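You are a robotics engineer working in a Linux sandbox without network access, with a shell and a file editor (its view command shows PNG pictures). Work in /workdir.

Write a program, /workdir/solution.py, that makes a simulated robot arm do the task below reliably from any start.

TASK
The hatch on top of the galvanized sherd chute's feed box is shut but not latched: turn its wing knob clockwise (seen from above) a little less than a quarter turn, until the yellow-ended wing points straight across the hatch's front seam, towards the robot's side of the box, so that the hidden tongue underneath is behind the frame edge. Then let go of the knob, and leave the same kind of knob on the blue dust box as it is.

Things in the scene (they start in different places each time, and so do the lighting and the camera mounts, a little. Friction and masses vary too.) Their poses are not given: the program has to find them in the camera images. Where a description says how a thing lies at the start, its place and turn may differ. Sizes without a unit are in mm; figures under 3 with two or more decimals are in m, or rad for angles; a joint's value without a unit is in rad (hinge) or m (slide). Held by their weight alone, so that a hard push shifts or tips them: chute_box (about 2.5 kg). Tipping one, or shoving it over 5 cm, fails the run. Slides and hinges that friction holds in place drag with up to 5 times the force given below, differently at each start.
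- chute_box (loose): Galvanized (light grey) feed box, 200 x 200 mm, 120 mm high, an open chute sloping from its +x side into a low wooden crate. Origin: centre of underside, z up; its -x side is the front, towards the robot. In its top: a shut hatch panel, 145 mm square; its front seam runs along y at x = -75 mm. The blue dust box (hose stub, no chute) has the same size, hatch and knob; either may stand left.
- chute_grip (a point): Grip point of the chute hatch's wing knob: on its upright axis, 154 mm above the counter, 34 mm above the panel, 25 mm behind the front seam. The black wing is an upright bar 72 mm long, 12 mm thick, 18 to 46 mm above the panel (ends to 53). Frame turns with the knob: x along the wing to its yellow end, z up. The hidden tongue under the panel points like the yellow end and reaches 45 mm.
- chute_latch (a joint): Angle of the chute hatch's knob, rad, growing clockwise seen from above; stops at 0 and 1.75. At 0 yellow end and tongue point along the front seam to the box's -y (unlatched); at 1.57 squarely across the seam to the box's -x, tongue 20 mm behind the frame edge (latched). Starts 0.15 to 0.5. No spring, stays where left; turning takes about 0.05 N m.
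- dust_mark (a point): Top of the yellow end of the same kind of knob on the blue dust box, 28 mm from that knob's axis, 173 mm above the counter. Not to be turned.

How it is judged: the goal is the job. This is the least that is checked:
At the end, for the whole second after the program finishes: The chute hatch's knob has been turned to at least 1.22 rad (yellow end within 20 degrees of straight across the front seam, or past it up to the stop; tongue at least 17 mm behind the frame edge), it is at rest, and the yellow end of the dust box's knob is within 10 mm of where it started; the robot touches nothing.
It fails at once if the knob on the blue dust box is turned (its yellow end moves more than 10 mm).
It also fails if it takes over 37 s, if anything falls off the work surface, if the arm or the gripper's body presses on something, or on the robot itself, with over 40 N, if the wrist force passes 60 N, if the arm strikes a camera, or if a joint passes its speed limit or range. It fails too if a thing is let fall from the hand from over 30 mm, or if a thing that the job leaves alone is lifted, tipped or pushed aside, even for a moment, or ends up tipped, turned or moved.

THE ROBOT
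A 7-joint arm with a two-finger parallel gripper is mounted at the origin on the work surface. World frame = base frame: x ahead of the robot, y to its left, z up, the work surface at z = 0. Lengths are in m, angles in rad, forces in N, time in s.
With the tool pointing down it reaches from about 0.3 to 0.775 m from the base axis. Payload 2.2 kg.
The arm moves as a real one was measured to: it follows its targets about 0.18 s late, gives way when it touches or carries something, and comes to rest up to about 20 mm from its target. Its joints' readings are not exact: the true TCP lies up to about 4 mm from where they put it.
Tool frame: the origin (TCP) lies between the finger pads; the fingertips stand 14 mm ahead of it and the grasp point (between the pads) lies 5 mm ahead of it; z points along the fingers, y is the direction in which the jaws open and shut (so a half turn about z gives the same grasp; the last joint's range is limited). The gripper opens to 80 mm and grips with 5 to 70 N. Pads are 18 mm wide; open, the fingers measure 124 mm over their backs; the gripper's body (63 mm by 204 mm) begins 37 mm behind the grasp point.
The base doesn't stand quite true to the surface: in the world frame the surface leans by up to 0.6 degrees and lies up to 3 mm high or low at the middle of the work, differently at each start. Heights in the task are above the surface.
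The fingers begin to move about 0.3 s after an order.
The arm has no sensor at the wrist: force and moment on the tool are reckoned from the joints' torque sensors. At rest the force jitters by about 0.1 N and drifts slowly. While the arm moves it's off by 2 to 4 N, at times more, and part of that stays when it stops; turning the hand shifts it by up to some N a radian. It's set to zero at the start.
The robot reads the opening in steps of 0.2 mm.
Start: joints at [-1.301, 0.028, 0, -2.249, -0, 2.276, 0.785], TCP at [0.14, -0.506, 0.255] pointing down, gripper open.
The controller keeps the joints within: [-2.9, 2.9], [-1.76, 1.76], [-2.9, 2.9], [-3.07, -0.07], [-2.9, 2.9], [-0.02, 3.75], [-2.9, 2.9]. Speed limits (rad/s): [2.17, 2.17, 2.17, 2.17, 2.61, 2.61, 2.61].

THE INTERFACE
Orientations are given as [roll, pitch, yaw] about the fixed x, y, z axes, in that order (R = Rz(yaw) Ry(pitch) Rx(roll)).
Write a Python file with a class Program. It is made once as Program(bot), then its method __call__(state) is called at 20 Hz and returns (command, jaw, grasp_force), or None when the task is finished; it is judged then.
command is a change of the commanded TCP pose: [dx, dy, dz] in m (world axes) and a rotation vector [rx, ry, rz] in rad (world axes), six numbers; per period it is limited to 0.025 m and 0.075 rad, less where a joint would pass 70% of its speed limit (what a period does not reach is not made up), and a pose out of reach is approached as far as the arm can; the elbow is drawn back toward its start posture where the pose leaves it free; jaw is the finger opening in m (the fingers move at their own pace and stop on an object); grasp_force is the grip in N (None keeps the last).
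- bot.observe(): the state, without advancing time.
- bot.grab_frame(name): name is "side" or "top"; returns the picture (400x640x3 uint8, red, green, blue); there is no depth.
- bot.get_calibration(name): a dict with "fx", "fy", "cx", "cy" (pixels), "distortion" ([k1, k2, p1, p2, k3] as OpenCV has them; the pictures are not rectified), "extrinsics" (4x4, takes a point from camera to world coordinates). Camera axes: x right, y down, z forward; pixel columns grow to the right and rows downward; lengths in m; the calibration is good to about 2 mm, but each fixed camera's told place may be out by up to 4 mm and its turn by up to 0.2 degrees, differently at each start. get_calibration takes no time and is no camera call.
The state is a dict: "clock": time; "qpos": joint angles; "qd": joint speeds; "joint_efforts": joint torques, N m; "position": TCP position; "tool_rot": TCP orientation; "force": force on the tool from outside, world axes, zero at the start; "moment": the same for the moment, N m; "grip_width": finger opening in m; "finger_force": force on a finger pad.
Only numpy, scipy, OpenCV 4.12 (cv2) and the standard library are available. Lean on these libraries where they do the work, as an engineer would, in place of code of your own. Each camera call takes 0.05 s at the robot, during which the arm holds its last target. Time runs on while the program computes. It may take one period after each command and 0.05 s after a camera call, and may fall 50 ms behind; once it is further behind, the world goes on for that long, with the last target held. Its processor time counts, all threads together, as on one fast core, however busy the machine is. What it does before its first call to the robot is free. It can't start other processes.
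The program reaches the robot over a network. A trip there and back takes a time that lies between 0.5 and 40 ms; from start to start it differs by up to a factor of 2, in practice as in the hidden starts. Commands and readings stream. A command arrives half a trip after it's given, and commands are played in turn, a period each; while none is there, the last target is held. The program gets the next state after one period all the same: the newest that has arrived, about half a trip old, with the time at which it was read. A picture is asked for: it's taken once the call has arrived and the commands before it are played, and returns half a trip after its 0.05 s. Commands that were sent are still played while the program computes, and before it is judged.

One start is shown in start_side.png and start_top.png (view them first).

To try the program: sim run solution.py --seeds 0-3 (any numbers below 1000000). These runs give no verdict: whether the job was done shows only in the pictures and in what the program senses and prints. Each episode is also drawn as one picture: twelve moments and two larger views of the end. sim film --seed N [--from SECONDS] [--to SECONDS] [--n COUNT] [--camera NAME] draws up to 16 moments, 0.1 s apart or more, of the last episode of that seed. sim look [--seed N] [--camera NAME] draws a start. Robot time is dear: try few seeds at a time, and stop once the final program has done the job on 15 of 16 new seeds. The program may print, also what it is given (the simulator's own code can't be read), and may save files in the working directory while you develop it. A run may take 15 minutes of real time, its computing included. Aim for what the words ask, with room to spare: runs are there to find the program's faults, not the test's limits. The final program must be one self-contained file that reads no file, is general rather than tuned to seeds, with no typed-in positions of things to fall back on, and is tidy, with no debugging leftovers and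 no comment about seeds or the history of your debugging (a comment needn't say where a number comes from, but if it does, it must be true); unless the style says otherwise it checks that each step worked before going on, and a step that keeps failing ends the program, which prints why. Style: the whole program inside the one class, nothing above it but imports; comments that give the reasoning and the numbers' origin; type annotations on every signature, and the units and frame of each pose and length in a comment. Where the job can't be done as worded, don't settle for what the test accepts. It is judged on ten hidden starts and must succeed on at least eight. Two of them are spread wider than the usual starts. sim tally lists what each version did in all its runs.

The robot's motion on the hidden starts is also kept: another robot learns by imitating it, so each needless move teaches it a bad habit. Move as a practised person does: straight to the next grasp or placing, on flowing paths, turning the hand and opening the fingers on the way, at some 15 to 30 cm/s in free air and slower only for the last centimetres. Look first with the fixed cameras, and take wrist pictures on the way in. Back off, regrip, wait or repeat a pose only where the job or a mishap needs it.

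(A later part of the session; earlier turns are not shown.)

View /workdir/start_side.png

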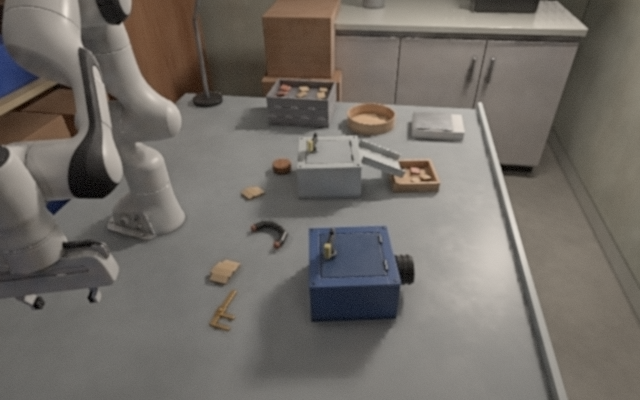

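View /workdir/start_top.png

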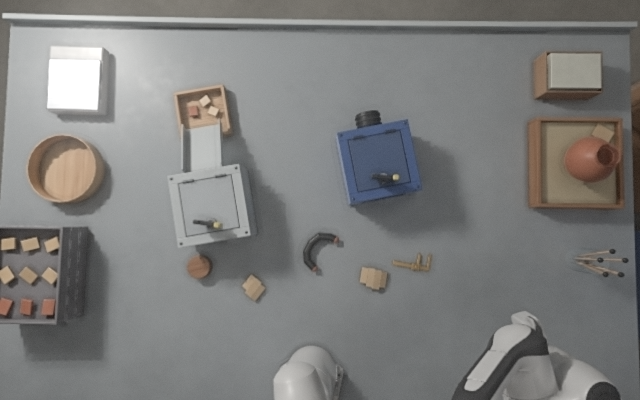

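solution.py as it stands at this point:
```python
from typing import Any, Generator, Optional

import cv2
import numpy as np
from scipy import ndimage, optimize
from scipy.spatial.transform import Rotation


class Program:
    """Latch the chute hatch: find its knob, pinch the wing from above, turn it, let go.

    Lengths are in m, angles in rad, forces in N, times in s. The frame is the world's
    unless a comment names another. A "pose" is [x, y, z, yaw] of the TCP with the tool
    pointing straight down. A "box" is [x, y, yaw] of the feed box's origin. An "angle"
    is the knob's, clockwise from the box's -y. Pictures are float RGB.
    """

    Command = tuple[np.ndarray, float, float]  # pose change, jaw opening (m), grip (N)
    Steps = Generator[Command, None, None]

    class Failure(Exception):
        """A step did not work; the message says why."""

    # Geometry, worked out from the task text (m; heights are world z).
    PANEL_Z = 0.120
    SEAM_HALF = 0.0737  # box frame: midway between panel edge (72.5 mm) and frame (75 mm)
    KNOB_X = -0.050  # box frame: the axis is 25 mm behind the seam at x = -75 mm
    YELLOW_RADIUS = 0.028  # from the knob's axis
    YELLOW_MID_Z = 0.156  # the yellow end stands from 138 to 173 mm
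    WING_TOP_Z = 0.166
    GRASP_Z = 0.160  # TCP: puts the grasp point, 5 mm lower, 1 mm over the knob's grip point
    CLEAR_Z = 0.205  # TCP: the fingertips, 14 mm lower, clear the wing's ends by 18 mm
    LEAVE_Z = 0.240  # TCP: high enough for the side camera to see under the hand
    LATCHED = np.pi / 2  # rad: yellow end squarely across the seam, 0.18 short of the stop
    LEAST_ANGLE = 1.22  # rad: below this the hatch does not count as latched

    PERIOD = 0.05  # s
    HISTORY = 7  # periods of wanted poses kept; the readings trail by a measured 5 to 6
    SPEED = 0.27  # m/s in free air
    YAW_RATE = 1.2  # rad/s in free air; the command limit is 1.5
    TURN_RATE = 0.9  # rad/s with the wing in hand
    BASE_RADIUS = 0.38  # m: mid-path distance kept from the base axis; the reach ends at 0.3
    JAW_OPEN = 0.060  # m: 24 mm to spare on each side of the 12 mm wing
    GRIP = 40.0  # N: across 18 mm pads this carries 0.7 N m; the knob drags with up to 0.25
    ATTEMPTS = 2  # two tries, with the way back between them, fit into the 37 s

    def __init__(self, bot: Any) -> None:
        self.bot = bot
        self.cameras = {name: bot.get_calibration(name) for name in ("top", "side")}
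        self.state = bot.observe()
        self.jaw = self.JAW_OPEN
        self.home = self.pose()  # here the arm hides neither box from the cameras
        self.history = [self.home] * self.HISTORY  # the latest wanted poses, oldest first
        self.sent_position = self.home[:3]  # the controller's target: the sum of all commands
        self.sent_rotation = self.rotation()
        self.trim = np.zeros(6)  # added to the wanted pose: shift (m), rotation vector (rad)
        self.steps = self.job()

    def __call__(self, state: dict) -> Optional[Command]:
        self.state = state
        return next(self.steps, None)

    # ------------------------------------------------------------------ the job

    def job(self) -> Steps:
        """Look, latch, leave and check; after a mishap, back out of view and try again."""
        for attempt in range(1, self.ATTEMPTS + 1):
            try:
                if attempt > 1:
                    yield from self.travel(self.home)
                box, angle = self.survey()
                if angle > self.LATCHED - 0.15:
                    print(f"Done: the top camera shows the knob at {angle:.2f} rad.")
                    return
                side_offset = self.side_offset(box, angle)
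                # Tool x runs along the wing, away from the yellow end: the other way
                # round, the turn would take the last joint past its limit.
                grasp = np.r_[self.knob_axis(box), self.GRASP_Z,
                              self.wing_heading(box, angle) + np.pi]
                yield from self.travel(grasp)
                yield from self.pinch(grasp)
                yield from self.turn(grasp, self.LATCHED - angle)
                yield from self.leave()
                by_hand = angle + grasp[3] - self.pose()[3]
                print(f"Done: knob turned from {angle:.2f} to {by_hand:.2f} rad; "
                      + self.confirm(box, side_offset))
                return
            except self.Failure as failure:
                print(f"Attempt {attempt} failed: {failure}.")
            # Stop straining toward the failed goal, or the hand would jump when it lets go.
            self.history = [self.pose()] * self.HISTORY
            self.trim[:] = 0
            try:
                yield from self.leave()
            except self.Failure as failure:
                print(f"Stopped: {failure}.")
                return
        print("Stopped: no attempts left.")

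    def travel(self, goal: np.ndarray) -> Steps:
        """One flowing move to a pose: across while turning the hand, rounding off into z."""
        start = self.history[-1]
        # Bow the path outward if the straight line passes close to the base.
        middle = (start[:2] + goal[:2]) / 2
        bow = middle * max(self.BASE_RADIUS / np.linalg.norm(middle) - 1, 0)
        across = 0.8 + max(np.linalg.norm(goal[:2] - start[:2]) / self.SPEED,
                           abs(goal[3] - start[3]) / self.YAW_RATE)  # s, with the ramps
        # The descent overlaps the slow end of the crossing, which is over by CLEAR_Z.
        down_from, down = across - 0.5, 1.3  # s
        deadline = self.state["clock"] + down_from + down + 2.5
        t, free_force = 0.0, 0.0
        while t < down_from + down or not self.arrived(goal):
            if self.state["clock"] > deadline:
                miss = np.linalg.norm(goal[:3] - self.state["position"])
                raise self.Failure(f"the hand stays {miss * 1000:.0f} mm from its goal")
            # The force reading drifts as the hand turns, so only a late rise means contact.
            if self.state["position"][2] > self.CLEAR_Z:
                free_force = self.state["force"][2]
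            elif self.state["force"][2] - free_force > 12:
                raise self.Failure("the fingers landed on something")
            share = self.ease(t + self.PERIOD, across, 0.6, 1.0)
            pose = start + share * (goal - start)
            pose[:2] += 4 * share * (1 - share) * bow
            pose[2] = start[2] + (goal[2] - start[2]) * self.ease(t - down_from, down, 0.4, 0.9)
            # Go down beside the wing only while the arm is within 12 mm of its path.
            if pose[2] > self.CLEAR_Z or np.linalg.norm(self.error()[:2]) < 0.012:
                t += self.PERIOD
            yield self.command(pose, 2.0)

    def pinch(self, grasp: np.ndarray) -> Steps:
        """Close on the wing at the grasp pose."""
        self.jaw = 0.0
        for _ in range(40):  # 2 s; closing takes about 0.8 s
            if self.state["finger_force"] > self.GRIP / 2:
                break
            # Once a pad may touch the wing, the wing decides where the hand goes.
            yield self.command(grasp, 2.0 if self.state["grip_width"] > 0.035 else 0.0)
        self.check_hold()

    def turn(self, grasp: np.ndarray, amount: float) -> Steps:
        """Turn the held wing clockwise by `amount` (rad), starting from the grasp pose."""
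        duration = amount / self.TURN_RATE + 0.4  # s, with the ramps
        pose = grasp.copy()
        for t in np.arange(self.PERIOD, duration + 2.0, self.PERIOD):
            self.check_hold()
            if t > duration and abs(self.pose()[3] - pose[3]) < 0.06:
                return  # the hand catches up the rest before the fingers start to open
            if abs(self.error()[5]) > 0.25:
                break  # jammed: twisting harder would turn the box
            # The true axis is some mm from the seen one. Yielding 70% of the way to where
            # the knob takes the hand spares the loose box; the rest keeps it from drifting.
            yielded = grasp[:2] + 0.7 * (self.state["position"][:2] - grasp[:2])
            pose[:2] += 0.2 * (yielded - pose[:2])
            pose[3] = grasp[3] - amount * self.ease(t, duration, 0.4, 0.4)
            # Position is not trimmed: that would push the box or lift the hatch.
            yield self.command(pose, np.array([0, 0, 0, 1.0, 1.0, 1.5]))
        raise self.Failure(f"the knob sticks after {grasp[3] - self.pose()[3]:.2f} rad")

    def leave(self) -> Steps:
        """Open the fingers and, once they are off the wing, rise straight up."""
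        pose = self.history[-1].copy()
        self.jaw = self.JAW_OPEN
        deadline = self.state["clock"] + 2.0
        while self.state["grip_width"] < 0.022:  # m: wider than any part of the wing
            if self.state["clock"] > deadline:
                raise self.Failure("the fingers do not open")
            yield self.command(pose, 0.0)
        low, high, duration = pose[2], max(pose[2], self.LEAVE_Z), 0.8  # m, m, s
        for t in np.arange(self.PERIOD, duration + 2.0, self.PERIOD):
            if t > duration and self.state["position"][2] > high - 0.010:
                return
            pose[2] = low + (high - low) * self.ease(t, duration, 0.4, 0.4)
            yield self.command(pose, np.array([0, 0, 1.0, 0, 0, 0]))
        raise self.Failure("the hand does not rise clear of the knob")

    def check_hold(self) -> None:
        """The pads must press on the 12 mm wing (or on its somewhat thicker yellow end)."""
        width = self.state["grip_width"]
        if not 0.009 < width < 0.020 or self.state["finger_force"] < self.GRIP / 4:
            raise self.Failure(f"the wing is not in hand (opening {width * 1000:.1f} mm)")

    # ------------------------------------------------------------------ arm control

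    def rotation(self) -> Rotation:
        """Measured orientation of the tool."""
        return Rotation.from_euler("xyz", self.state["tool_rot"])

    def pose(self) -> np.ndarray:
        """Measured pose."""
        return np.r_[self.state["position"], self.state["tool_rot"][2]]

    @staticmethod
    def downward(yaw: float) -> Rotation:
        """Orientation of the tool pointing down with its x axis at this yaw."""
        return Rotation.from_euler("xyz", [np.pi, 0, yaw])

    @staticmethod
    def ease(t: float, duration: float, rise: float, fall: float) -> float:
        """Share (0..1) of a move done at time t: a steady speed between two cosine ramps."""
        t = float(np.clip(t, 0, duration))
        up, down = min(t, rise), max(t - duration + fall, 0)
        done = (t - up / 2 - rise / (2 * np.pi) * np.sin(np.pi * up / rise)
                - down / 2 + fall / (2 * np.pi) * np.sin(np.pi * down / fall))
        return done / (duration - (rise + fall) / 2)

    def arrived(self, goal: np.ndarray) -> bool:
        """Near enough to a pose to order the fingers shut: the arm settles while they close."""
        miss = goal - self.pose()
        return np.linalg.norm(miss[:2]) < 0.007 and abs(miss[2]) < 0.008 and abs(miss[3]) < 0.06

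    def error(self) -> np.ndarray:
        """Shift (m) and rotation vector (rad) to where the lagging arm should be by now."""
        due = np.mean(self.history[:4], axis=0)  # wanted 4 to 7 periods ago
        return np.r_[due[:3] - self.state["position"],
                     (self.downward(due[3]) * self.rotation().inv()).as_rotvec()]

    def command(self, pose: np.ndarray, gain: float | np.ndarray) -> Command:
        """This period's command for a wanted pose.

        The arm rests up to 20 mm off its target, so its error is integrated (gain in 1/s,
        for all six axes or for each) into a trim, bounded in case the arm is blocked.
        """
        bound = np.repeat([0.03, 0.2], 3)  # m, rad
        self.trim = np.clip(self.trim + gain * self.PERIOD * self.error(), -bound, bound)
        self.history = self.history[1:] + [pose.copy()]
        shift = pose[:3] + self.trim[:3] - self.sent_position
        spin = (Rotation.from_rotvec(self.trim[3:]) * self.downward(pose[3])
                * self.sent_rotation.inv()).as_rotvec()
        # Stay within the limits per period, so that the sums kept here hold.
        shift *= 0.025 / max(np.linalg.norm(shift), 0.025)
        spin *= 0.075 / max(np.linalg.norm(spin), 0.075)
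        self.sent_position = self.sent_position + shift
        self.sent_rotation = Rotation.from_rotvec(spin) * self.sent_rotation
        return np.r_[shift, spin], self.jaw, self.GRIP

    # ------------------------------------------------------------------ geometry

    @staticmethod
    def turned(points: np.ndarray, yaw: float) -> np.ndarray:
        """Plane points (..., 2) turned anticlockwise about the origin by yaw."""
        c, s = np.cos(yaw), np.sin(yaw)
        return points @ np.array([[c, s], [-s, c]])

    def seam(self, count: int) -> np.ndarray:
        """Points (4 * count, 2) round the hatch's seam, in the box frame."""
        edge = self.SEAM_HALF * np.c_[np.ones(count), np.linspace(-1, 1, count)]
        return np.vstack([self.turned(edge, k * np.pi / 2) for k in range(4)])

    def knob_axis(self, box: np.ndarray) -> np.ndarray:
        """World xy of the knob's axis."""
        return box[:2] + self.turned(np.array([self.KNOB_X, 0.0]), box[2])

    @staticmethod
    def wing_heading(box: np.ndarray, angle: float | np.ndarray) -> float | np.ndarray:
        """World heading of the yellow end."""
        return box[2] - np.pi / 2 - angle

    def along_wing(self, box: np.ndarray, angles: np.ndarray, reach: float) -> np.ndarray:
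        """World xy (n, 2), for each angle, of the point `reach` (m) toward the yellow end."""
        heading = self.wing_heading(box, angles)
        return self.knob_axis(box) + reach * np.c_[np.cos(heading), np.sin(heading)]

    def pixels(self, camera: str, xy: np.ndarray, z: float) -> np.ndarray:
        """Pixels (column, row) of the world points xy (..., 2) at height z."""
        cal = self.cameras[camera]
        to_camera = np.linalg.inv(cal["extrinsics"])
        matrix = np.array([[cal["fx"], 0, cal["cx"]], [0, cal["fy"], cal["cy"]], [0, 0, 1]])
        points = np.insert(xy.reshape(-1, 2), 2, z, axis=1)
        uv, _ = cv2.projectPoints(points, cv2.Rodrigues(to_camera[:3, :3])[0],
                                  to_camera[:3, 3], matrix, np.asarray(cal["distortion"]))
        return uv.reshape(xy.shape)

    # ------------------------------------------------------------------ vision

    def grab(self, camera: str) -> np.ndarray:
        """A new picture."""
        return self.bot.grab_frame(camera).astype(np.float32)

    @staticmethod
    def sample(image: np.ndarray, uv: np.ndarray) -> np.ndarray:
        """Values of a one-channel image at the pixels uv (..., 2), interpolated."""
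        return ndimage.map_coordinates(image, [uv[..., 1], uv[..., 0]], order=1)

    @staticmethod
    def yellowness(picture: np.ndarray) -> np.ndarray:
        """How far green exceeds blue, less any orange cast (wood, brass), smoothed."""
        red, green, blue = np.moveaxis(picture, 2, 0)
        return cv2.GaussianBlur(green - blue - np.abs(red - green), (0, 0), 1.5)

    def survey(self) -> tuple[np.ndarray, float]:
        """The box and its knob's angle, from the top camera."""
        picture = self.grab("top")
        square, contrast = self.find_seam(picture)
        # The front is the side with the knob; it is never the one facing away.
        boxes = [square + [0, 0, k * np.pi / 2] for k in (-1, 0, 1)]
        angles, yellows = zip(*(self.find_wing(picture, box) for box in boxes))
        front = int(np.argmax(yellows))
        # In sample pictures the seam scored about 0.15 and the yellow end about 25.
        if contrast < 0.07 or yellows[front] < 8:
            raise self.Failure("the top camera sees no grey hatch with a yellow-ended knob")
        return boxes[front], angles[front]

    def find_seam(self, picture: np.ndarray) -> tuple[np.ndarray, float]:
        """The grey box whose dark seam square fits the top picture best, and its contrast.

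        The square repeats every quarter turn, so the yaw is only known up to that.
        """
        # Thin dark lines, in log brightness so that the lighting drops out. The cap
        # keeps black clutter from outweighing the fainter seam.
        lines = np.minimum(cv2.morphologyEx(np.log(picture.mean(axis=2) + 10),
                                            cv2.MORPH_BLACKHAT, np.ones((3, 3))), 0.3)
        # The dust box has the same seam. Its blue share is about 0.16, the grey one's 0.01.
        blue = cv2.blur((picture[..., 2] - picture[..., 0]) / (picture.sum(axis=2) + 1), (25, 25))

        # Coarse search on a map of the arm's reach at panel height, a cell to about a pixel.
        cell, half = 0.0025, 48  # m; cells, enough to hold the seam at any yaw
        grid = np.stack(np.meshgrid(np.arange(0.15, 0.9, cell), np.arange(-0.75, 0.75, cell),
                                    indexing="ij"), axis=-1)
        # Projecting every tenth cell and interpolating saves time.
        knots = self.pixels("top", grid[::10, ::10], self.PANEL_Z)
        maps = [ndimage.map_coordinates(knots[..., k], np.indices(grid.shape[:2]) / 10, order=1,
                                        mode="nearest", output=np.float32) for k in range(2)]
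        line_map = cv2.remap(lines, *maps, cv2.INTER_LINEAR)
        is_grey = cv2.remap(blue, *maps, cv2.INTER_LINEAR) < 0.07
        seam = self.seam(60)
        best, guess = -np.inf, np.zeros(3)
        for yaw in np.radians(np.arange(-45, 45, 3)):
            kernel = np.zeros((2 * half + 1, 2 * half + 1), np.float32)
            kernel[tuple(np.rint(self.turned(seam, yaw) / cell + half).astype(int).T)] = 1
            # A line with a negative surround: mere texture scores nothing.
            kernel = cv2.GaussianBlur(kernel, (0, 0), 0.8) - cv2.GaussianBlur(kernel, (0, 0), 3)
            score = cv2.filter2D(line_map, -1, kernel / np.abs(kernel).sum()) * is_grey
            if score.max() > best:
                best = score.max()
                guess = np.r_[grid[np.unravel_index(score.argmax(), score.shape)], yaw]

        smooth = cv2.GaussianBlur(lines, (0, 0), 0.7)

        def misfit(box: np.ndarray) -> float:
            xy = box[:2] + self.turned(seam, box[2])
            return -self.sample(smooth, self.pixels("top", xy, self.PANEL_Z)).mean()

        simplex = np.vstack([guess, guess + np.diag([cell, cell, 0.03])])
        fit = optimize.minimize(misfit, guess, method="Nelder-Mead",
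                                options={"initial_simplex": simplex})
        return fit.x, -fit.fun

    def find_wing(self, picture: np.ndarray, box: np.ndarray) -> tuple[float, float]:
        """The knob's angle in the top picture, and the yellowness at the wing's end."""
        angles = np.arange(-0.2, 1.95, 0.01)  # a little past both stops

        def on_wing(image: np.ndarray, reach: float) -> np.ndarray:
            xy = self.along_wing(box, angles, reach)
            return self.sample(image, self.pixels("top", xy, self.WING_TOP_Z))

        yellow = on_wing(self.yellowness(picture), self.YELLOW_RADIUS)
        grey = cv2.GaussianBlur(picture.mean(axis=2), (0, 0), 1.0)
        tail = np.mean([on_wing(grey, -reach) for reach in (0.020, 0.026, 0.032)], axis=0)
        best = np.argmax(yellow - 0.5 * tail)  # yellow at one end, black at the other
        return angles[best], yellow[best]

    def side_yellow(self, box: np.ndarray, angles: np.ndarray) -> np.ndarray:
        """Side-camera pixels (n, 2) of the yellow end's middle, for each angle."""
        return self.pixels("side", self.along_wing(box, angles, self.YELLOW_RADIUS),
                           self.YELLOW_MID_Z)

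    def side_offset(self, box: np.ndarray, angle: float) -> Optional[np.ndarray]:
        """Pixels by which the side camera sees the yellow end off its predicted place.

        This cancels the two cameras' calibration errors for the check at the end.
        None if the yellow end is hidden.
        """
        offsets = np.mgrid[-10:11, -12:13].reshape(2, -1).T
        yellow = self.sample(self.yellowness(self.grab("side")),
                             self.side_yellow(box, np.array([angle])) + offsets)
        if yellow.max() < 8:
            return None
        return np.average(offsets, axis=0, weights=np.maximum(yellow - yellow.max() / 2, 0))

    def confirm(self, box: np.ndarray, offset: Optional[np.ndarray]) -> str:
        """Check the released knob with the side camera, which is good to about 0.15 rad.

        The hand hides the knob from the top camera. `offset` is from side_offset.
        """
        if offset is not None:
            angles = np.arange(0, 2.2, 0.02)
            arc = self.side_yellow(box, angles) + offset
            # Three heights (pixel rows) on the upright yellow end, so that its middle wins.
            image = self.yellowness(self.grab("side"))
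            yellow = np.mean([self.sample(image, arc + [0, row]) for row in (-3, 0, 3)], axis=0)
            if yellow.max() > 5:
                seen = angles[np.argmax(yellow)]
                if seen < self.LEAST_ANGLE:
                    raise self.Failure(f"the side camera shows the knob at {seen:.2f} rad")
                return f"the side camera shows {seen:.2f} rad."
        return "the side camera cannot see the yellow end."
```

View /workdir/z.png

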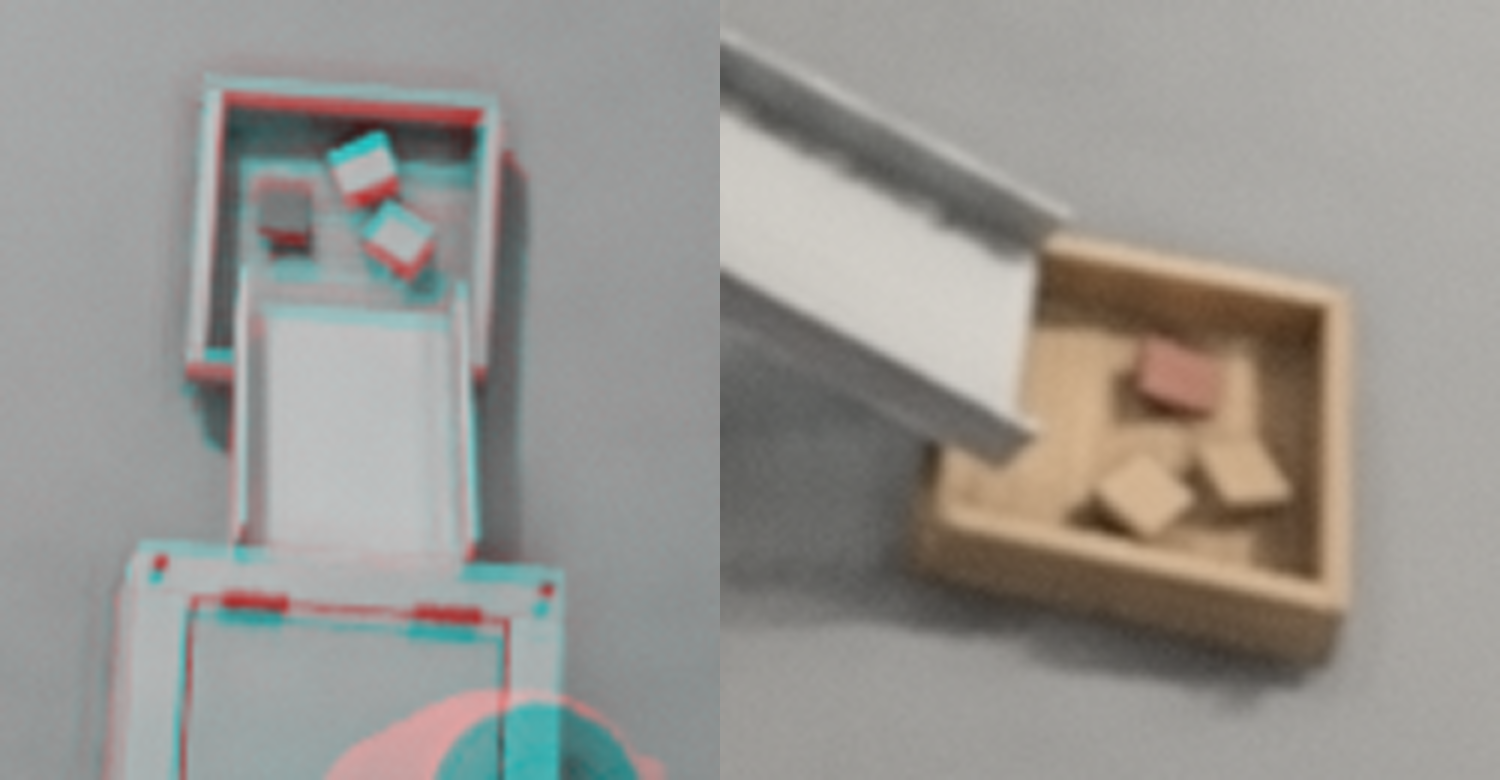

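```bash
cd /workdir; python3 - <<'E'
s=open('solution.py').read()
def rep(a,b):
    global s
    assert s.count(a)==1,a
    s=s.replace(a,b)
rep("""    LEAST_ANGLE = 1.22  # rad: below this the hatch does not count as latched
""","")
rep("""        \"\"\"Check the released knob with the side camera, which is good to about 0.15 rad.

        The hand hides the knob from the top camera. `offset` is from side_offset.
""","""        \"\"\"Check with the side camera that the knob stayed turned; `offset` is in pixels.

        The hand hides the knob from the top camera. This view is coarse: a box that slid
        10 mm shifts it by 0.35 rad and the half-hidden yellow end by 0.15 more. The exact
        angle is the hand's, checked while it held the wing.
""")
rep("if seen < self.LEAST_ANGLE:","if seen < self.LATCHED - 0.5:")
rep("""            if self.state["finger_force"] > self.GRIP / 2:
""","""            if self.state["finger_force"] > self.GRIP / 2 or self.state["grip_width"] < 0.005:
""")
rep("""            # The true axis is some mm from the seen one. Yielding 70% of the way to where
            # the knob takes the hand spares the loose box; the rest keeps it from drifting.
""","""            # The true axis is some mm from the seen one. Going 70% of the way to where the
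            # knob takes the hand eases the push on the loose box; the rest prevents drift.
""")
open('solution.py','w').write(s)
E
sim run solution.py --seeds 100-107
```

```text
seed 100: ran (10.27 s, 0.23 s of it while the program computed)
  peaks (forces smoothed over 0.04 s; joint_speed as a share of its limit): {'wrist_N': 3.62, 'joint_speed': 0.33}
  printed:
    Done: knob turned from 0.26 to 1.56 rad; the side camera shows 1.68 rad.
seed 101: ran (10.03 s, 0.23 s of it while the program computed)
  peaks (forces smoothed over 0.04 s; joint_speed as a share of its limit): {'wrist_N': 5.97, 'joint_speed': 0.34}
  printed:
    Done: knob turned from 0.22 to 1.56 rad; the side camera shows 1.64 rad.
seed 102: ran (10.57 s, 0.23 s of it while the program computed)
  peaks (forces smoothed over 0.04 s; joint_speed as a share of its limit): {'wrist_N': 3.02, 'joint_speed': 0.33}
  printed:
    Done: knob turned from 0.36 to 1.56 rad; the side camera shows 1.40 rad.
seed 103: ran (9.49 s, 0.24 s of it while the program computed)
  peaks (forces smoothed over 0.04 s; joint_speed as a share of its limit): {'wrist_N': 5.4, 'joint_speed': 0.35}
  printed:
    Done: knob turned from 0.35 to 1.56 rad; the side camera shows 1.64 rad.
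seed 104: ran (10.22 s, 0.23 s of it while the program computed)
  peaks (forces smoothed over 0.04 s; joint_speed as a share of its limit): {'wrist_N': 3.85, 'joint_speed': 0.33}
  printed:
    Done: knob turned from 0.53 to 1.56 rad; the side camera shows 1.44 rad.
seed 105: ran (10.79 s, 0.23 s of it while the program computed)
  peaks (forces smoothed over 0.04 s; joint_speed as a share of its limit): {'wrist_N': 4.43, 'joint_speed': 0.32}
  printed:
    Done: knob turned from 0.30 to 1.57 rad; the side camera shows 1.50 rad.
seed 106: ran (9.77 s, 0.23 s of it while the program computed)
  peaks (forces smoothed over 0.04 s; joint_speed as a share of its limit): {'wrist_N': 4.07, 'joint_speed': 0.34}
  printed:
    Done: knob turned from 0.25 to 1.56 rad; the side camera shows 1.70 rad.
seed 107: ran (10.68 s, 0.24 s of it while the program computed)
  peaks (forces smoothed over 0.04 s; joint_speed as a share of its limit): {'wrist_N': 5.49, 'joint_speed': 0.34}
  printed:
    Done: knob turned from 0.23 to 1.57 rad; the side camera shows 1.70 rad.
seed 100 drawn, picture: /workdir/pics/film_28_100.png
seed 101 drawn, picture: /workdir/pics/film_28_101.png
seed 102 drawn, picture: /workdir/pics/film_28_102.png
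seed 103 drawn, picture: /workdir/pics/film_28_103.png
seed 104 drawn, picture: /workdir/pics/film_28_104.png
seed 105 drawn, picture: /workdir/pics/film_28_105.png
seed 106 drawn, picture: /workdir/pics/film_28_106.png
seed 107 drawn, picture: /workdir/pics/film_28_107.png
8 run
```

```bash
cd /workdir; sim run solution.py --seeds 108-115 | grep -v drawn; python3 - <<'E'
import cv2,glob,numpy as np
for n,r in (('m',range(100,108)),('z',range(108,116))):
    t=[cv2.imread(glob.glob(f'pics/film_*_{s}.png')[0])[675:,600:][40:400,130:560] for s in r]
    cv2.imwrite(n+'.png',np.vstack([np.hstack(t[:4]),np.hstack(t[4:])]))
E
sim tally
```

View /workdir/m.png

View /workdir/z.png

```text
seed 108: ran (10.12 s, 0.23 s of it while the program computed)
  peaks (forces smoothed over 0.04 s; joint_speed as a share of its limit): {'wrist_N': 4.6, 'joint_speed': 0.34}
  printed:
    Done: knob turned from 0.41 to 1.57 rad; the side camera shows 1.52 rad.
seed 109: ran (13.97 s, 0.47 s of it while the program computed)
  peaks (forces smoothed over 0.04 s; joint_speed as a share of its limit): {'wrist_N': 7.26, 'joint_speed': 0.33}
  printed:
    Attempt 1 failed: the side camera shows the knob at 0.70 rad.
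    Done: the top camera shows the knob at 1.54 rad.
seed 110: ran (9.88 s, 0.24 s of it while the program computed)
  peaks (forces smoothed over 0.04 s; joint_speed as a share of its limit): {'wrist_N': 5.89, 'joint_speed': 0.34}
  printed:
    Done: knob turned from 0.19 to 1.57 rad; the side camera shows 1.60 rad.
seed 111: ran (9.99 s, 0.24 s of it while the program computed)
  peaks (forces smoothed over 0.04 s; joint_speed as a share of its limit): {'wrist_N': 5.83, 'joint_speed': 0.33}
  printed:
    Done: knob turned from 0.44 to 1.56 rad; the side camera shows 2.18 rad.
seed 112: ran (10.62 s, 0.24 s of it while the program computed)
  peaks (forces smoothed over 0.04 s; joint_speed as a share of its limit): {'wrist_N': 2.99, 'joint_speed': 0.33}
  printed:
    Done: knob turned from 0.45 to 1.56 rad; the side camera shows 1.34 rad.
seed 113: ran (10.77 s, 0.23 s of it while the program computed)
  peaks (forces smoothed over 0.04 s; joint_speed as a share of its limit): {'wrist_N': 5.6, 'joint_speed': 0.35}
  printed:
    Done: knob turned from 0.39 to 1.56 rad; the side camera shows 1.72 rad.
seed 114: ran (9.63 s, 0.23 s of it while the program computed)
  peaks (forces smoothed over 0.04 s; joint_speed as a share of its limit): {'wrist_N': 4.58, 'joint_speed': 0.35}
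  printed:
    Done: knob turned from 0.49 to 1.56 rad; the side camera shows 1.68 rad.
seed 115: ran (9.73 s, 0.24 s of it while the program computed)
  peaks (forces smoothed over 0.04 s; joint_speed as a share of its limit): {'wrist_N': 5.43, 'joint_speed': 0.35}
  printed:
    Done: knob turned from 0.25 to 1.56 rad; the side camera shows 1.58 rad.
8 run
version 1, cap.py: 1 runs, on seeds 0; peak wrist force 0 N, highest fall 0 mm, largest shift of a thing to be left alone 0 mm
version 2, cap.py: 11 runs, on seeds 1-11; peak wrist force 0 N, highest fall 0 mm, largest shift of a thing to be left alone 0 mm
version 3, dev.py: 1 runs, on seeds 0; peak wrist force 5 N, highest fall 0 mm, largest shift of a thing to be left alone 0 mm
version 4, dev.py: 4 runs, on seeds 4-7; peak wrist force 6 N, highest fall 0 mm, largest shift of a thing to be left alone 0 mm
version 5, miss.py: 1 runs, on seeds 1; peak wrist force 6 N, highest fall 0 mm, largest shift of a thing to be left alone 0 mm
version 6, off.py: 2 runs, on seeds 8-9; peak wrist force 7 N, highest fall 0 mm, largest shift of a thing to be left alone 0 mm
version 7, solution.py as it stands: 16 runs, on seeds 100-115; peak wrist force 7 N, highest fall 0 mm, largest shift of a thing to be left alone 0 mm
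```

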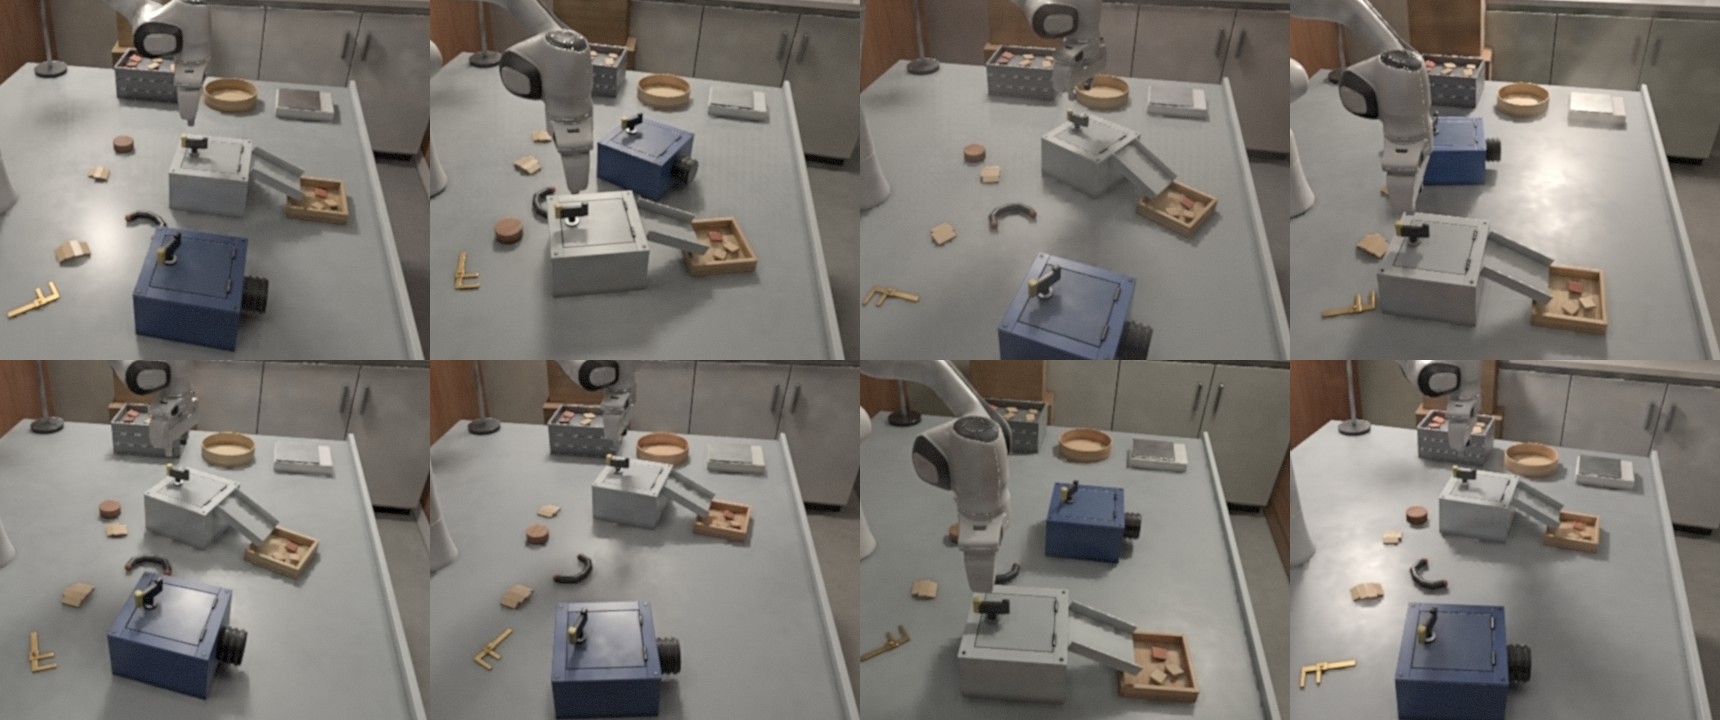

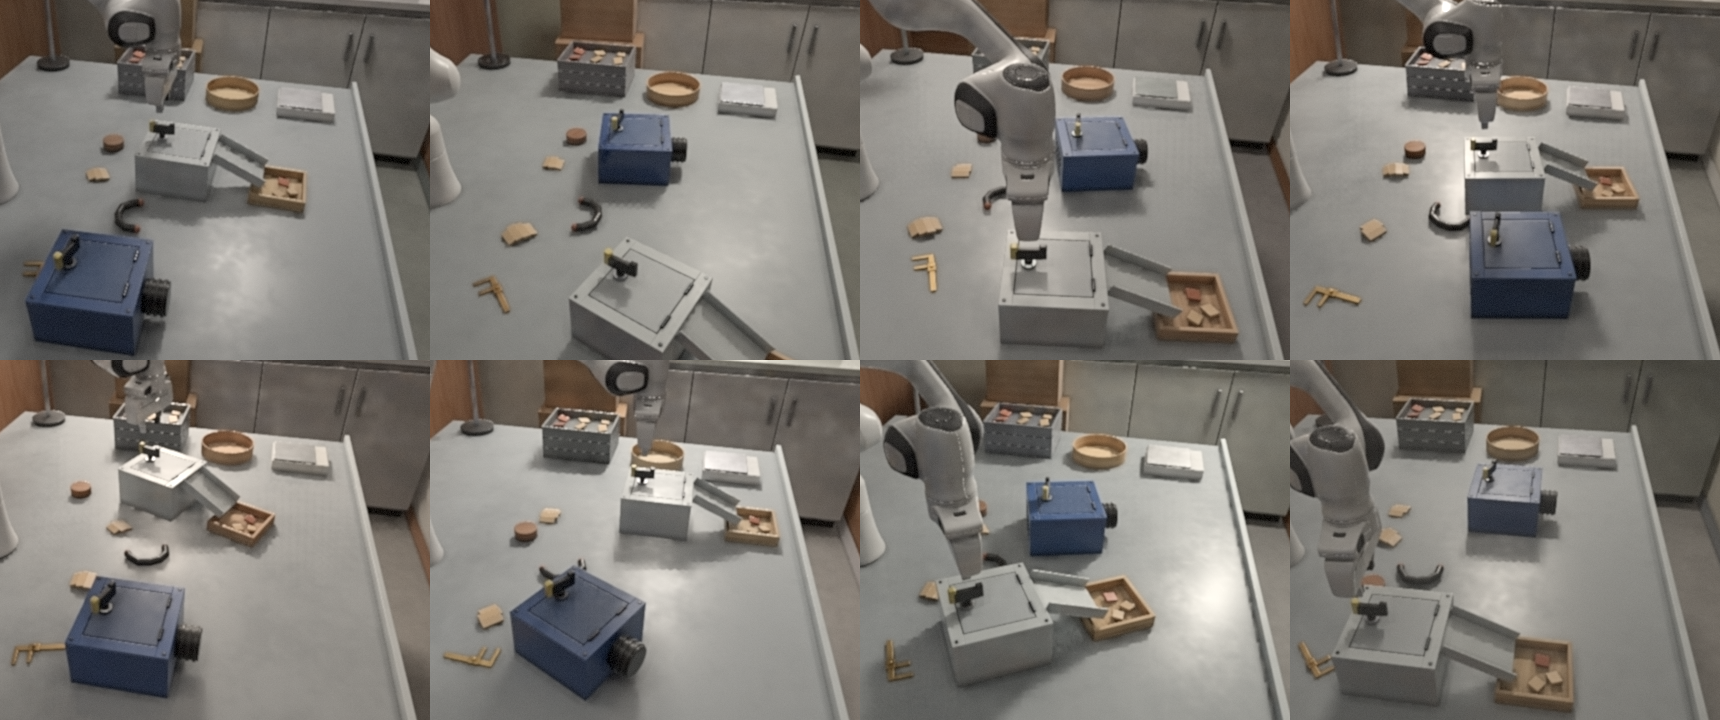

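```bash
cd /workdir; python3 - <<'E'
import pickle,glob,numpy as np,solution
for f in sorted(glob.glob('logs/*')):
    d=pickle.load(open(f,'rb'))
    class B:
        def get_calibration(s,n): return d['cams'][n]
        def observe(s): return d['log'][0]
    p=solution.Program(B())
    a,_=p.find_seam(d['frames'][0][1].astype('f4'));b,c=p.find_seam(d['frames'][-1][1].astype('f4'))
    print(a.round(2),((b-a)*1e3).round(1),round(c,3))
E
```

```text
[0.56 0.27 0.18] [ 1.4 -0.  -1.5] 0.112
[ 0.47 -0.15 -0.04] [-0.2 -0.1  0.3] 0.114
[ 0.58 -0.27 -0.43] [ 298.7 -442.7  410.6] 0.089
[0.49 0.29 0.  ] [ 0.1  0.1 -3.6] 0.098
[ 0.64  0.27 -0.5 ] [-1.  -0.5 -1.3] 0.121
[ 0.53 -0.21 -0.09] [ -8.2   3.9 -13.5] 0.087
[ 0.54 -0.27 -0.28] [ 353.3 -444.2  276.5] 0.089
[ 0.58  0.41 -0.12] [ 0.3 -1.6  8.1] 0.123
```

```bash
cd /workdir; python3 - <<'E'
s=open('solution.py').read()
def rep(a,b,n=1):
    global s
    assert s.count(a)==n,(a,s.count(a))
    s=s.replace(a,b)
s=s[:s.index("    def side_yellow(")]+'''    def confirm(self, box: np.ndarray, angle: float) -> str:
        """Check that the hand turned the knob and not the loose box; say what was found.

        `box` is as surveyed, `angle` the knob's by the hand's yaw if the box stood still.
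        The hand hides the knob from the camera, but mostly leaves enough of the seam.
        """
        now, contrast = self.find_seam(self.grab())
        shift = np.linalg.norm(now[:2] - box[:2])  # m
        if contrast < self.LEAST_CONTRAST or shift > 0.025:  # the fit is on something else
            return f"the knob is at {angle:.2f} rad (box hidden by the arm, not checked)"
        angle += (now[2] - box[2] + np.pi / 4) % (np.pi / 2) - np.pi / 4
        if angle < self.LEAST_ANGLE:
            raise self.Failure(f"the box turned too, leaving the knob at {angle:.2f} rad")
        return f"the knob is at {angle:.2f} rad (box shifted {shift * 1000:.0f} mm)"
'''
rep("""    YELLOW_MID_Z = 0.156  # the yellow end stands from 138 to 173 mm
""","")
rep("""    LEAVE_Z = 0.240  # TCP: high enough for the side camera to see under the hand
""","""    LEAVE_Z = 0.230  # TCP: the fingertips are 43 mm over both knobs
""")
rep("""0.18 short of the stop
""","""0.18 short of the stop
    LEAST_ANGLE = 1.35  # rad: counts as latched here, with a margin over the task's 1.22
""")
rep("""    ATTEMPTS = 2 ""","""    LEAST_CONTRAST = 0.07  # half of what a seam in full view scored in sample pictures
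    ATTEMPTS = 2 """)
rep("""        self.cameras = {name: bot.get_calibration(name) for name in ("top", "side")}
""","""        self.camera = bot.get_calibration("top")
""")
rep("from the cameras\n","from the camera\n")
rep("if angle > self.LATCHED - 0.15:","if angle > self.LEAST_ANGLE:")
rep("""                side_offset = self.side_offset(box, angle)
""","")
rep("""                by_hand = angle + grasp[3] - self.pose()[3]
                print(f"Done: knob turned from {angle:.2f} to {by_hand:.2f} rad; "
                      + self.confirm(box, side_offset))
""","""                print(f"Done: {self.confirm(box, angle + grasp[3] - self.pose()[3])}.")
""")
rep("def pixels(self, camera: str, xy","def pixels(self, xy")
rep("Pixels (column, row) of","Top-camera pixels (column, row) of")
rep("cal = self.cameras[camera]","cal = self.camera")
rep('self.pixels("top", ','self.pixels(',3)
rep('''def grab(self, camera: str) -> np.ndarray:
        """A new picture."""
        return self.bot.grab_frame(camera)''','''def grab(self) -> np.ndarray:
        """A new picture from the top camera."""
        return self.bot.grab_frame("top")''')
rep('self.grab("top")','self.grab()')
rep("""        # In sample pictures the seam scored about 0.15 and the yellow end about 25.
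        if contrast < 0.07 or""","""        # In sample pictures the yellow end scored 20 to 28.
        if contrast < self.LEAST_CONTRAST or""")
open('solution.py','w').write(s)
E
sed -n 1,105p solution.py; sim run solution.py --seeds 200-207 | grep -v -e drawn -e printed
```

```text
from typing import Any, Generator, Optional

import cv2
import numpy as np
from scipy import ndimage, optimize
from scipy.spatial.transform import Rotation


class Program:
    """Latch the chute hatch: find its knob, pinch the wing from above, turn it, let go.

    Lengths are in m, angles in rad, forces in N, times in s. The frame is the world's
    unless a comment names another. A "pose" is [x, y, z, yaw] of the TCP with the tool
    pointing straight down. A "box" is [x, y, yaw] of the feed box's origin. An "angle"
    is the knob's, clockwise from the box's -y. Pictures are float RGB.
    """

    Command = tuple[np.ndarray, float, float]  # pose change, jaw opening (m), grip (N)
    Steps = Generator[Command, None, None]

    class Failure(Exception):
        """A step did not work; the message says why."""

    # Geometry, worked out from the task text (m; heights are world z).
    PANEL_Z = 0.120
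    SEAM_HALF = 0.0737  # box frame: midway between panel edge (72.5 mm) and frame (75 mm)
    KNOB_X = -0.050  # box frame: the axis is 25 mm behind the seam at x = -75 mm
    YELLOW_RADIUS = 0.028  # from the knob's axis
    WING_TOP_Z = 0.166
    GRASP_Z = 0.160  # TCP: puts the grasp point, 5 mm lower, 1 mm over the knob's grip point
    CLEAR_Z = 0.205  # TCP: the fingertips, 14 mm lower, clear the wing's ends by 18 mm
    LEAVE_Z = 0.230  # TCP: the fingertips are 43 mm over both knobs
    LATCHED = np.pi / 2  # rad: yellow end squarely across the seam, 0.18 short of the stop
    LEAST_ANGLE = 1.35  # rad: counts as latched here, with a margin over the task's 1.22

    PERIOD = 0.05  # s
    HISTORY = 7  # periods of wanted poses kept; the readings trail by a measured 5 to 6
    SPEED = 0.27  # m/s in free air
    YAW_RATE = 1.2  # rad/s in free air; the command limit is 1.5
    TURN_RATE = 0.9  # rad/s with the wing in hand
    BASE_RADIUS = 0.38  # m: mid-path distance kept from the base axis; the reach ends at 0.3
    JAW_OPEN = 0.060  # m: 24 mm to spare on each side of the 12 mm wing
    GRIP = 40.0  # N: across 18 mm pads this carries 0.7 N m; the knob drags with up to 0.25
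    LEAST_CONTRAST = 0.07  # half of what a seam in full view scored in sample pictures
    ATTEMPTS = 2  # two tries, with the way back between them, fit into the 37 s

    def __init__(self, bot: Any) -> None:
        self.bot = bot
        self.camera = bot.get_calibration("top")
        self.state = bot.observe()
        self.jaw = self.JAW_OPEN
        self.home = self.pose()  # here the arm hides neither box from the camera
        self.history = [self.home] * self.HISTORY  # the latest wanted poses, oldest first
        self.sent_position = self.home[:3]  # the controller's target: the sum of all commands
        self.sent_rotation = self.rotation()
        self.trim = np.zeros(6)  # added to the wanted pose: shift (m), rotation vector (rad)
        self.steps = self.job()

    def __call__(self, state: dict) -> Optional[Command]:
        self.state = state
        return next(self.steps, None)

    # ------------------------------------------------------------------ the job

    def job(self) -> Steps:
        """Look, latch, leave and check; after a mishap, back out of view and try again."""
        for attempt in range(1, self.ATTEMPTS + 1):
            try:
                if attempt > 1:
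                    yield from self.travel(self.home)
                box, angle = self.survey()
                if angle > self.LEAST_ANGLE:
                    print(f"Done: the top camera shows the knob at {angle:.2f} rad.")
                    return
                # Tool x runs along the wing, away from the yellow end: the other way
                # round, the turn would take the last joint past its limit.
                grasp = np.r_[self.knob_axis(box), self.GRASP_Z,
                              self.wing_heading(box, angle) + np.pi]
                yield from self.travel(grasp)
                yield from self.pinch(grasp)
                yield from self.turn(grasp, self.LATCHED - angle)
                yield from self.leave()
                print(f"Done: {self.confirm(box, angle + grasp[3] - self.pose()[3])}.")
                return
            except self.Failure as failure:
                print(f"Attempt {attempt} failed: {failure}.")
            # Stop straining toward the failed goal, or the hand would jump when it lets go.
            self.history = [self.pose()] * self.HISTORY
            self.trim[:] = 0
            try:
                yield from self.leave()
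            except self.Failure as failure:
                print(f"Stopped: {failure}.")
                return
        print("Stopped: no attempts left.")

    def travel(self, goal: np.ndarray) -> Steps:
        """One flowing move to a pose: across while turning the hand, rounding off into z."""
        start = self.history[-1]
        # Bow the path outward if the straight line passes close to the base.
        middle = (start[:2] + goal[:2]) / 2
        bow = middle * max(self.BASE_RADIUS / np.linalg.norm(middle) - 1, 0)
        across = 0.8 + max(np.linalg.norm(goal[:2] - start[:2]) / self.SPEED,
                           abs(goal[3] - start[3]) / self.YAW_RATE)  # s, with the ramps
        # The descent overlaps the slow end of the crossing, which is over by CLEAR_Z.
seed 200: ran (10.67 s, 0.43 s of it while the program computed)
  peaks (forces smoothed over 0.04 s; joint_speed as a share of its limit): {'wrist_N': 3.83, 'joint_speed': 0.33}
    Done: the knob is at 1.56 rad (box shifted 1 mm).
seed 201: ran (10.62 s, 0.44 s of it while the program computed)
  peaks (forces smoothed over 0.04 s; joint_speed as a share of its limit): {'wrist_N': 3.79, 'joint_speed': 0.33}
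    Done: the knob is at 1.56 rad (box shifted 0 mm).
seed 202: ran (10.66 s, 0.42 s of it while the program computed)
  peaks (forces smoothed over 0.04 s; joint_speed as a share of its limit): {'wrist_N': 3.79, 'joint_speed': 0.33}
    Done: the knob is at 1.56 rad (box shifted 0 mm).
seed 203: ran (10.61 s, 0.42 s of it while the program computed)
  peaks (forces smoothed over 0.04 s; joint_speed as a share of its limit): {'wrist_N': 4.29, 'joint_speed': 0.32}
    Done: the knob is at 1.56 rad (box shifted 1 mm).
seed 204: ran (11.2 s, 0.42 s of it while the program computed)
  peaks (forces smoothed over 0.04 s; joint_speed as a share of its limit): {'wrist_N': 2.51, 'joint_speed': 0.34}
    Done: the knob is at 1.56 rad (box shifted 0 mm).
seed 205: ran (10.52 s, 0.42 s of it while the program computed)
  peaks (forces smoothed over 0.04 s; joint_speed as a share of its limit): {'wrist_N': 4.6, 'joint_speed': 0.33}
    Done: the knob is at 1.57 rad (box shifted 0 mm).
seed 206: ran (10.47 s, 0.43 s of it while the program computed)
  peaks (forces smoothed over 0.04 s; joint_speed as a share of its limit): {'wrist_N': 4.15, 'joint_speed': 0.33}
    Done: the knob is at 1.57 rad (box shifted 0 mm).
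seed 207: ran (10.43 s, 0.44 s of it while the program computed)
  peaks (forces smoothed over 0.04 s; joint_speed as a share of its limit): {'wrist_N': 5.52, 'joint_speed': 0.33}
    Done: the knob is at 1.55 rad (box shifted 2 mm).
8 run
```

```bash
cd /workdir; sim run solution.py --seeds 208-215 | grep -v -e drawn -e printed; python3 - <<'E'
import cv2,glob,numpy as np
for n,r in (('m',range(200,208)),('z',range(208,216))):
    t=[cv2.imread(glob.glob(f'pics/film_*_{s}.png')[0])[675:,600:][40:400,130:560] for s in r]
    cv2.imwrite(n+'.png',np.vstack([np.hstack(t[:4]),np.hstack(t[4:])]))
E
sim tally | tail -2; grep -n -i "side" solution.py
```

View /workdir/m.png

View /workdir/z.png

```text
seed 208: ran (10.48 s, 0.45 s of it while the program computed)
  peaks (forces smoothed over 0.04 s; joint_speed as a share of its limit): {'wrist_N': 3.63, 'joint_speed': 0.33}
    Done: the knob is at 1.56 rad (box shifted 1 mm).
seed 209: ran (9.19 s, 0.4 s of it while the program computed)
  peaks (forces smoothed over 0.04 s; joint_speed as a share of its limit): {'wrist_N': 6.97, 'joint_speed': 0.34}
    Done: the knob is at 1.56 rad (box shifted 2 mm).
seed 210: ran (10.24 s, 0.47 s of it while the program computed)
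  peaks (forces smoothed over 0.04 s; joint_speed as a share of its limit): {'wrist_N': 3.37, 'joint_speed': 0.36}
    Done: the knob is at 1.56 rad (box shifted 2 mm).
seed 211: ran (10.57 s, 0.44 s of it while the program computed)
  peaks (forces smoothed over 0.04 s; joint_speed as a share of its limit): {'wrist_N': 6.32, 'joint_speed': 0.34}
    Done: the knob is at 1.57 rad (box shifted 4 mm).
seed 212: ran (9.55 s, 0.42 s of it while the program computed)
  peaks (forces smoothed over 0.04 s; joint_speed as a share of its limit): {'wrist_N': 5.68, 'joint_speed': 0.34}
    Done: the knob is at 1.57 rad (box hidden by the arm, not checked).
seed 213: ran (9.22 s, 0.42 s of it while the program computed)
  peaks (forces smoothed over 0.04 s; joint_speed as a share of its limit): {'wrist_N': 6.09, 'joint_speed': 0.33}
    Done: the knob is at 1.56 rad (box hidden by the arm, not checked).
seed 214: ran (10.45 s, 0.42 s of it while the program computed)
  peaks (forces smoothed over 0.04 s; joint_speed as a share of its limit): {'wrist_N': 4.42, 'joint_speed': 0.34}
    Done: the knob is at 1.56 rad (box shifted 1 mm).
seed 215: ran (10.02 s, 0.43 s of it while the program computed)
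  peaks (forces smoothed over 0.04 s; joint_speed as a share of its limit): {'wrist_N': 5.94, 'joint_speed': 0.34}
    Done: the knob is at 1.56 rad (box shifted 1 mm).
8 run
version 7, solution.py: 16 runs, on seeds 100-115; peak wrist force 7 N, highest fall 0 mm, largest shift of a thing to be left alone 0 mm
version 8, solution.py as it stands: 16 runs, on seeds 200-215; peak wrist force 7 N, highest fall 0 mm, largest shift of a thing to be left alone 0 mm
42:    JAW_OPEN = 0.060  # m: 24 mm to spare on each side of the 12 mm wing
122:            # Go down beside the wing only while the arm is within 12 mm of its path.
291:        # The front is the side with the knob; it is never the one facing away.
```

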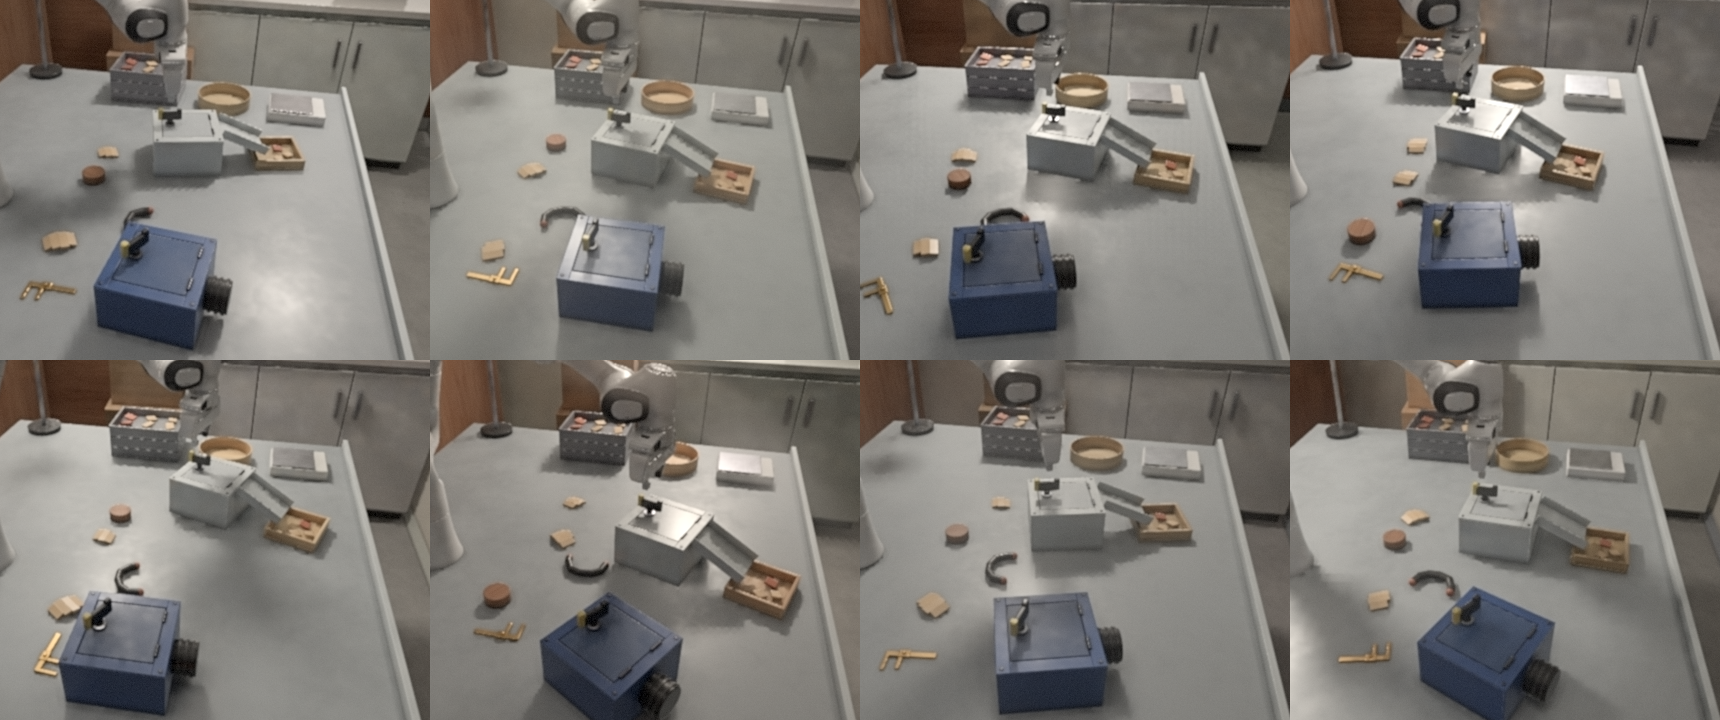

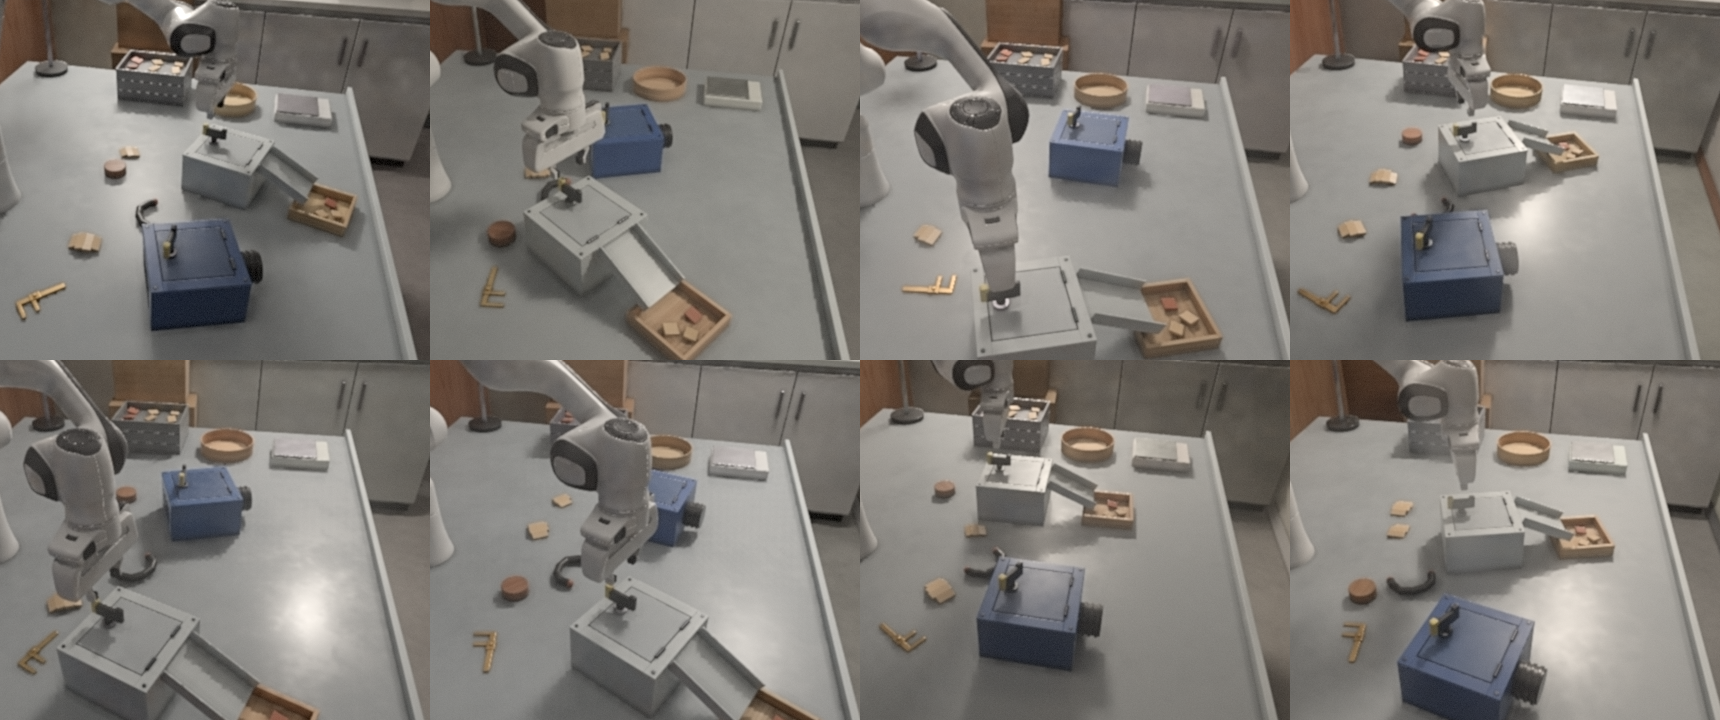

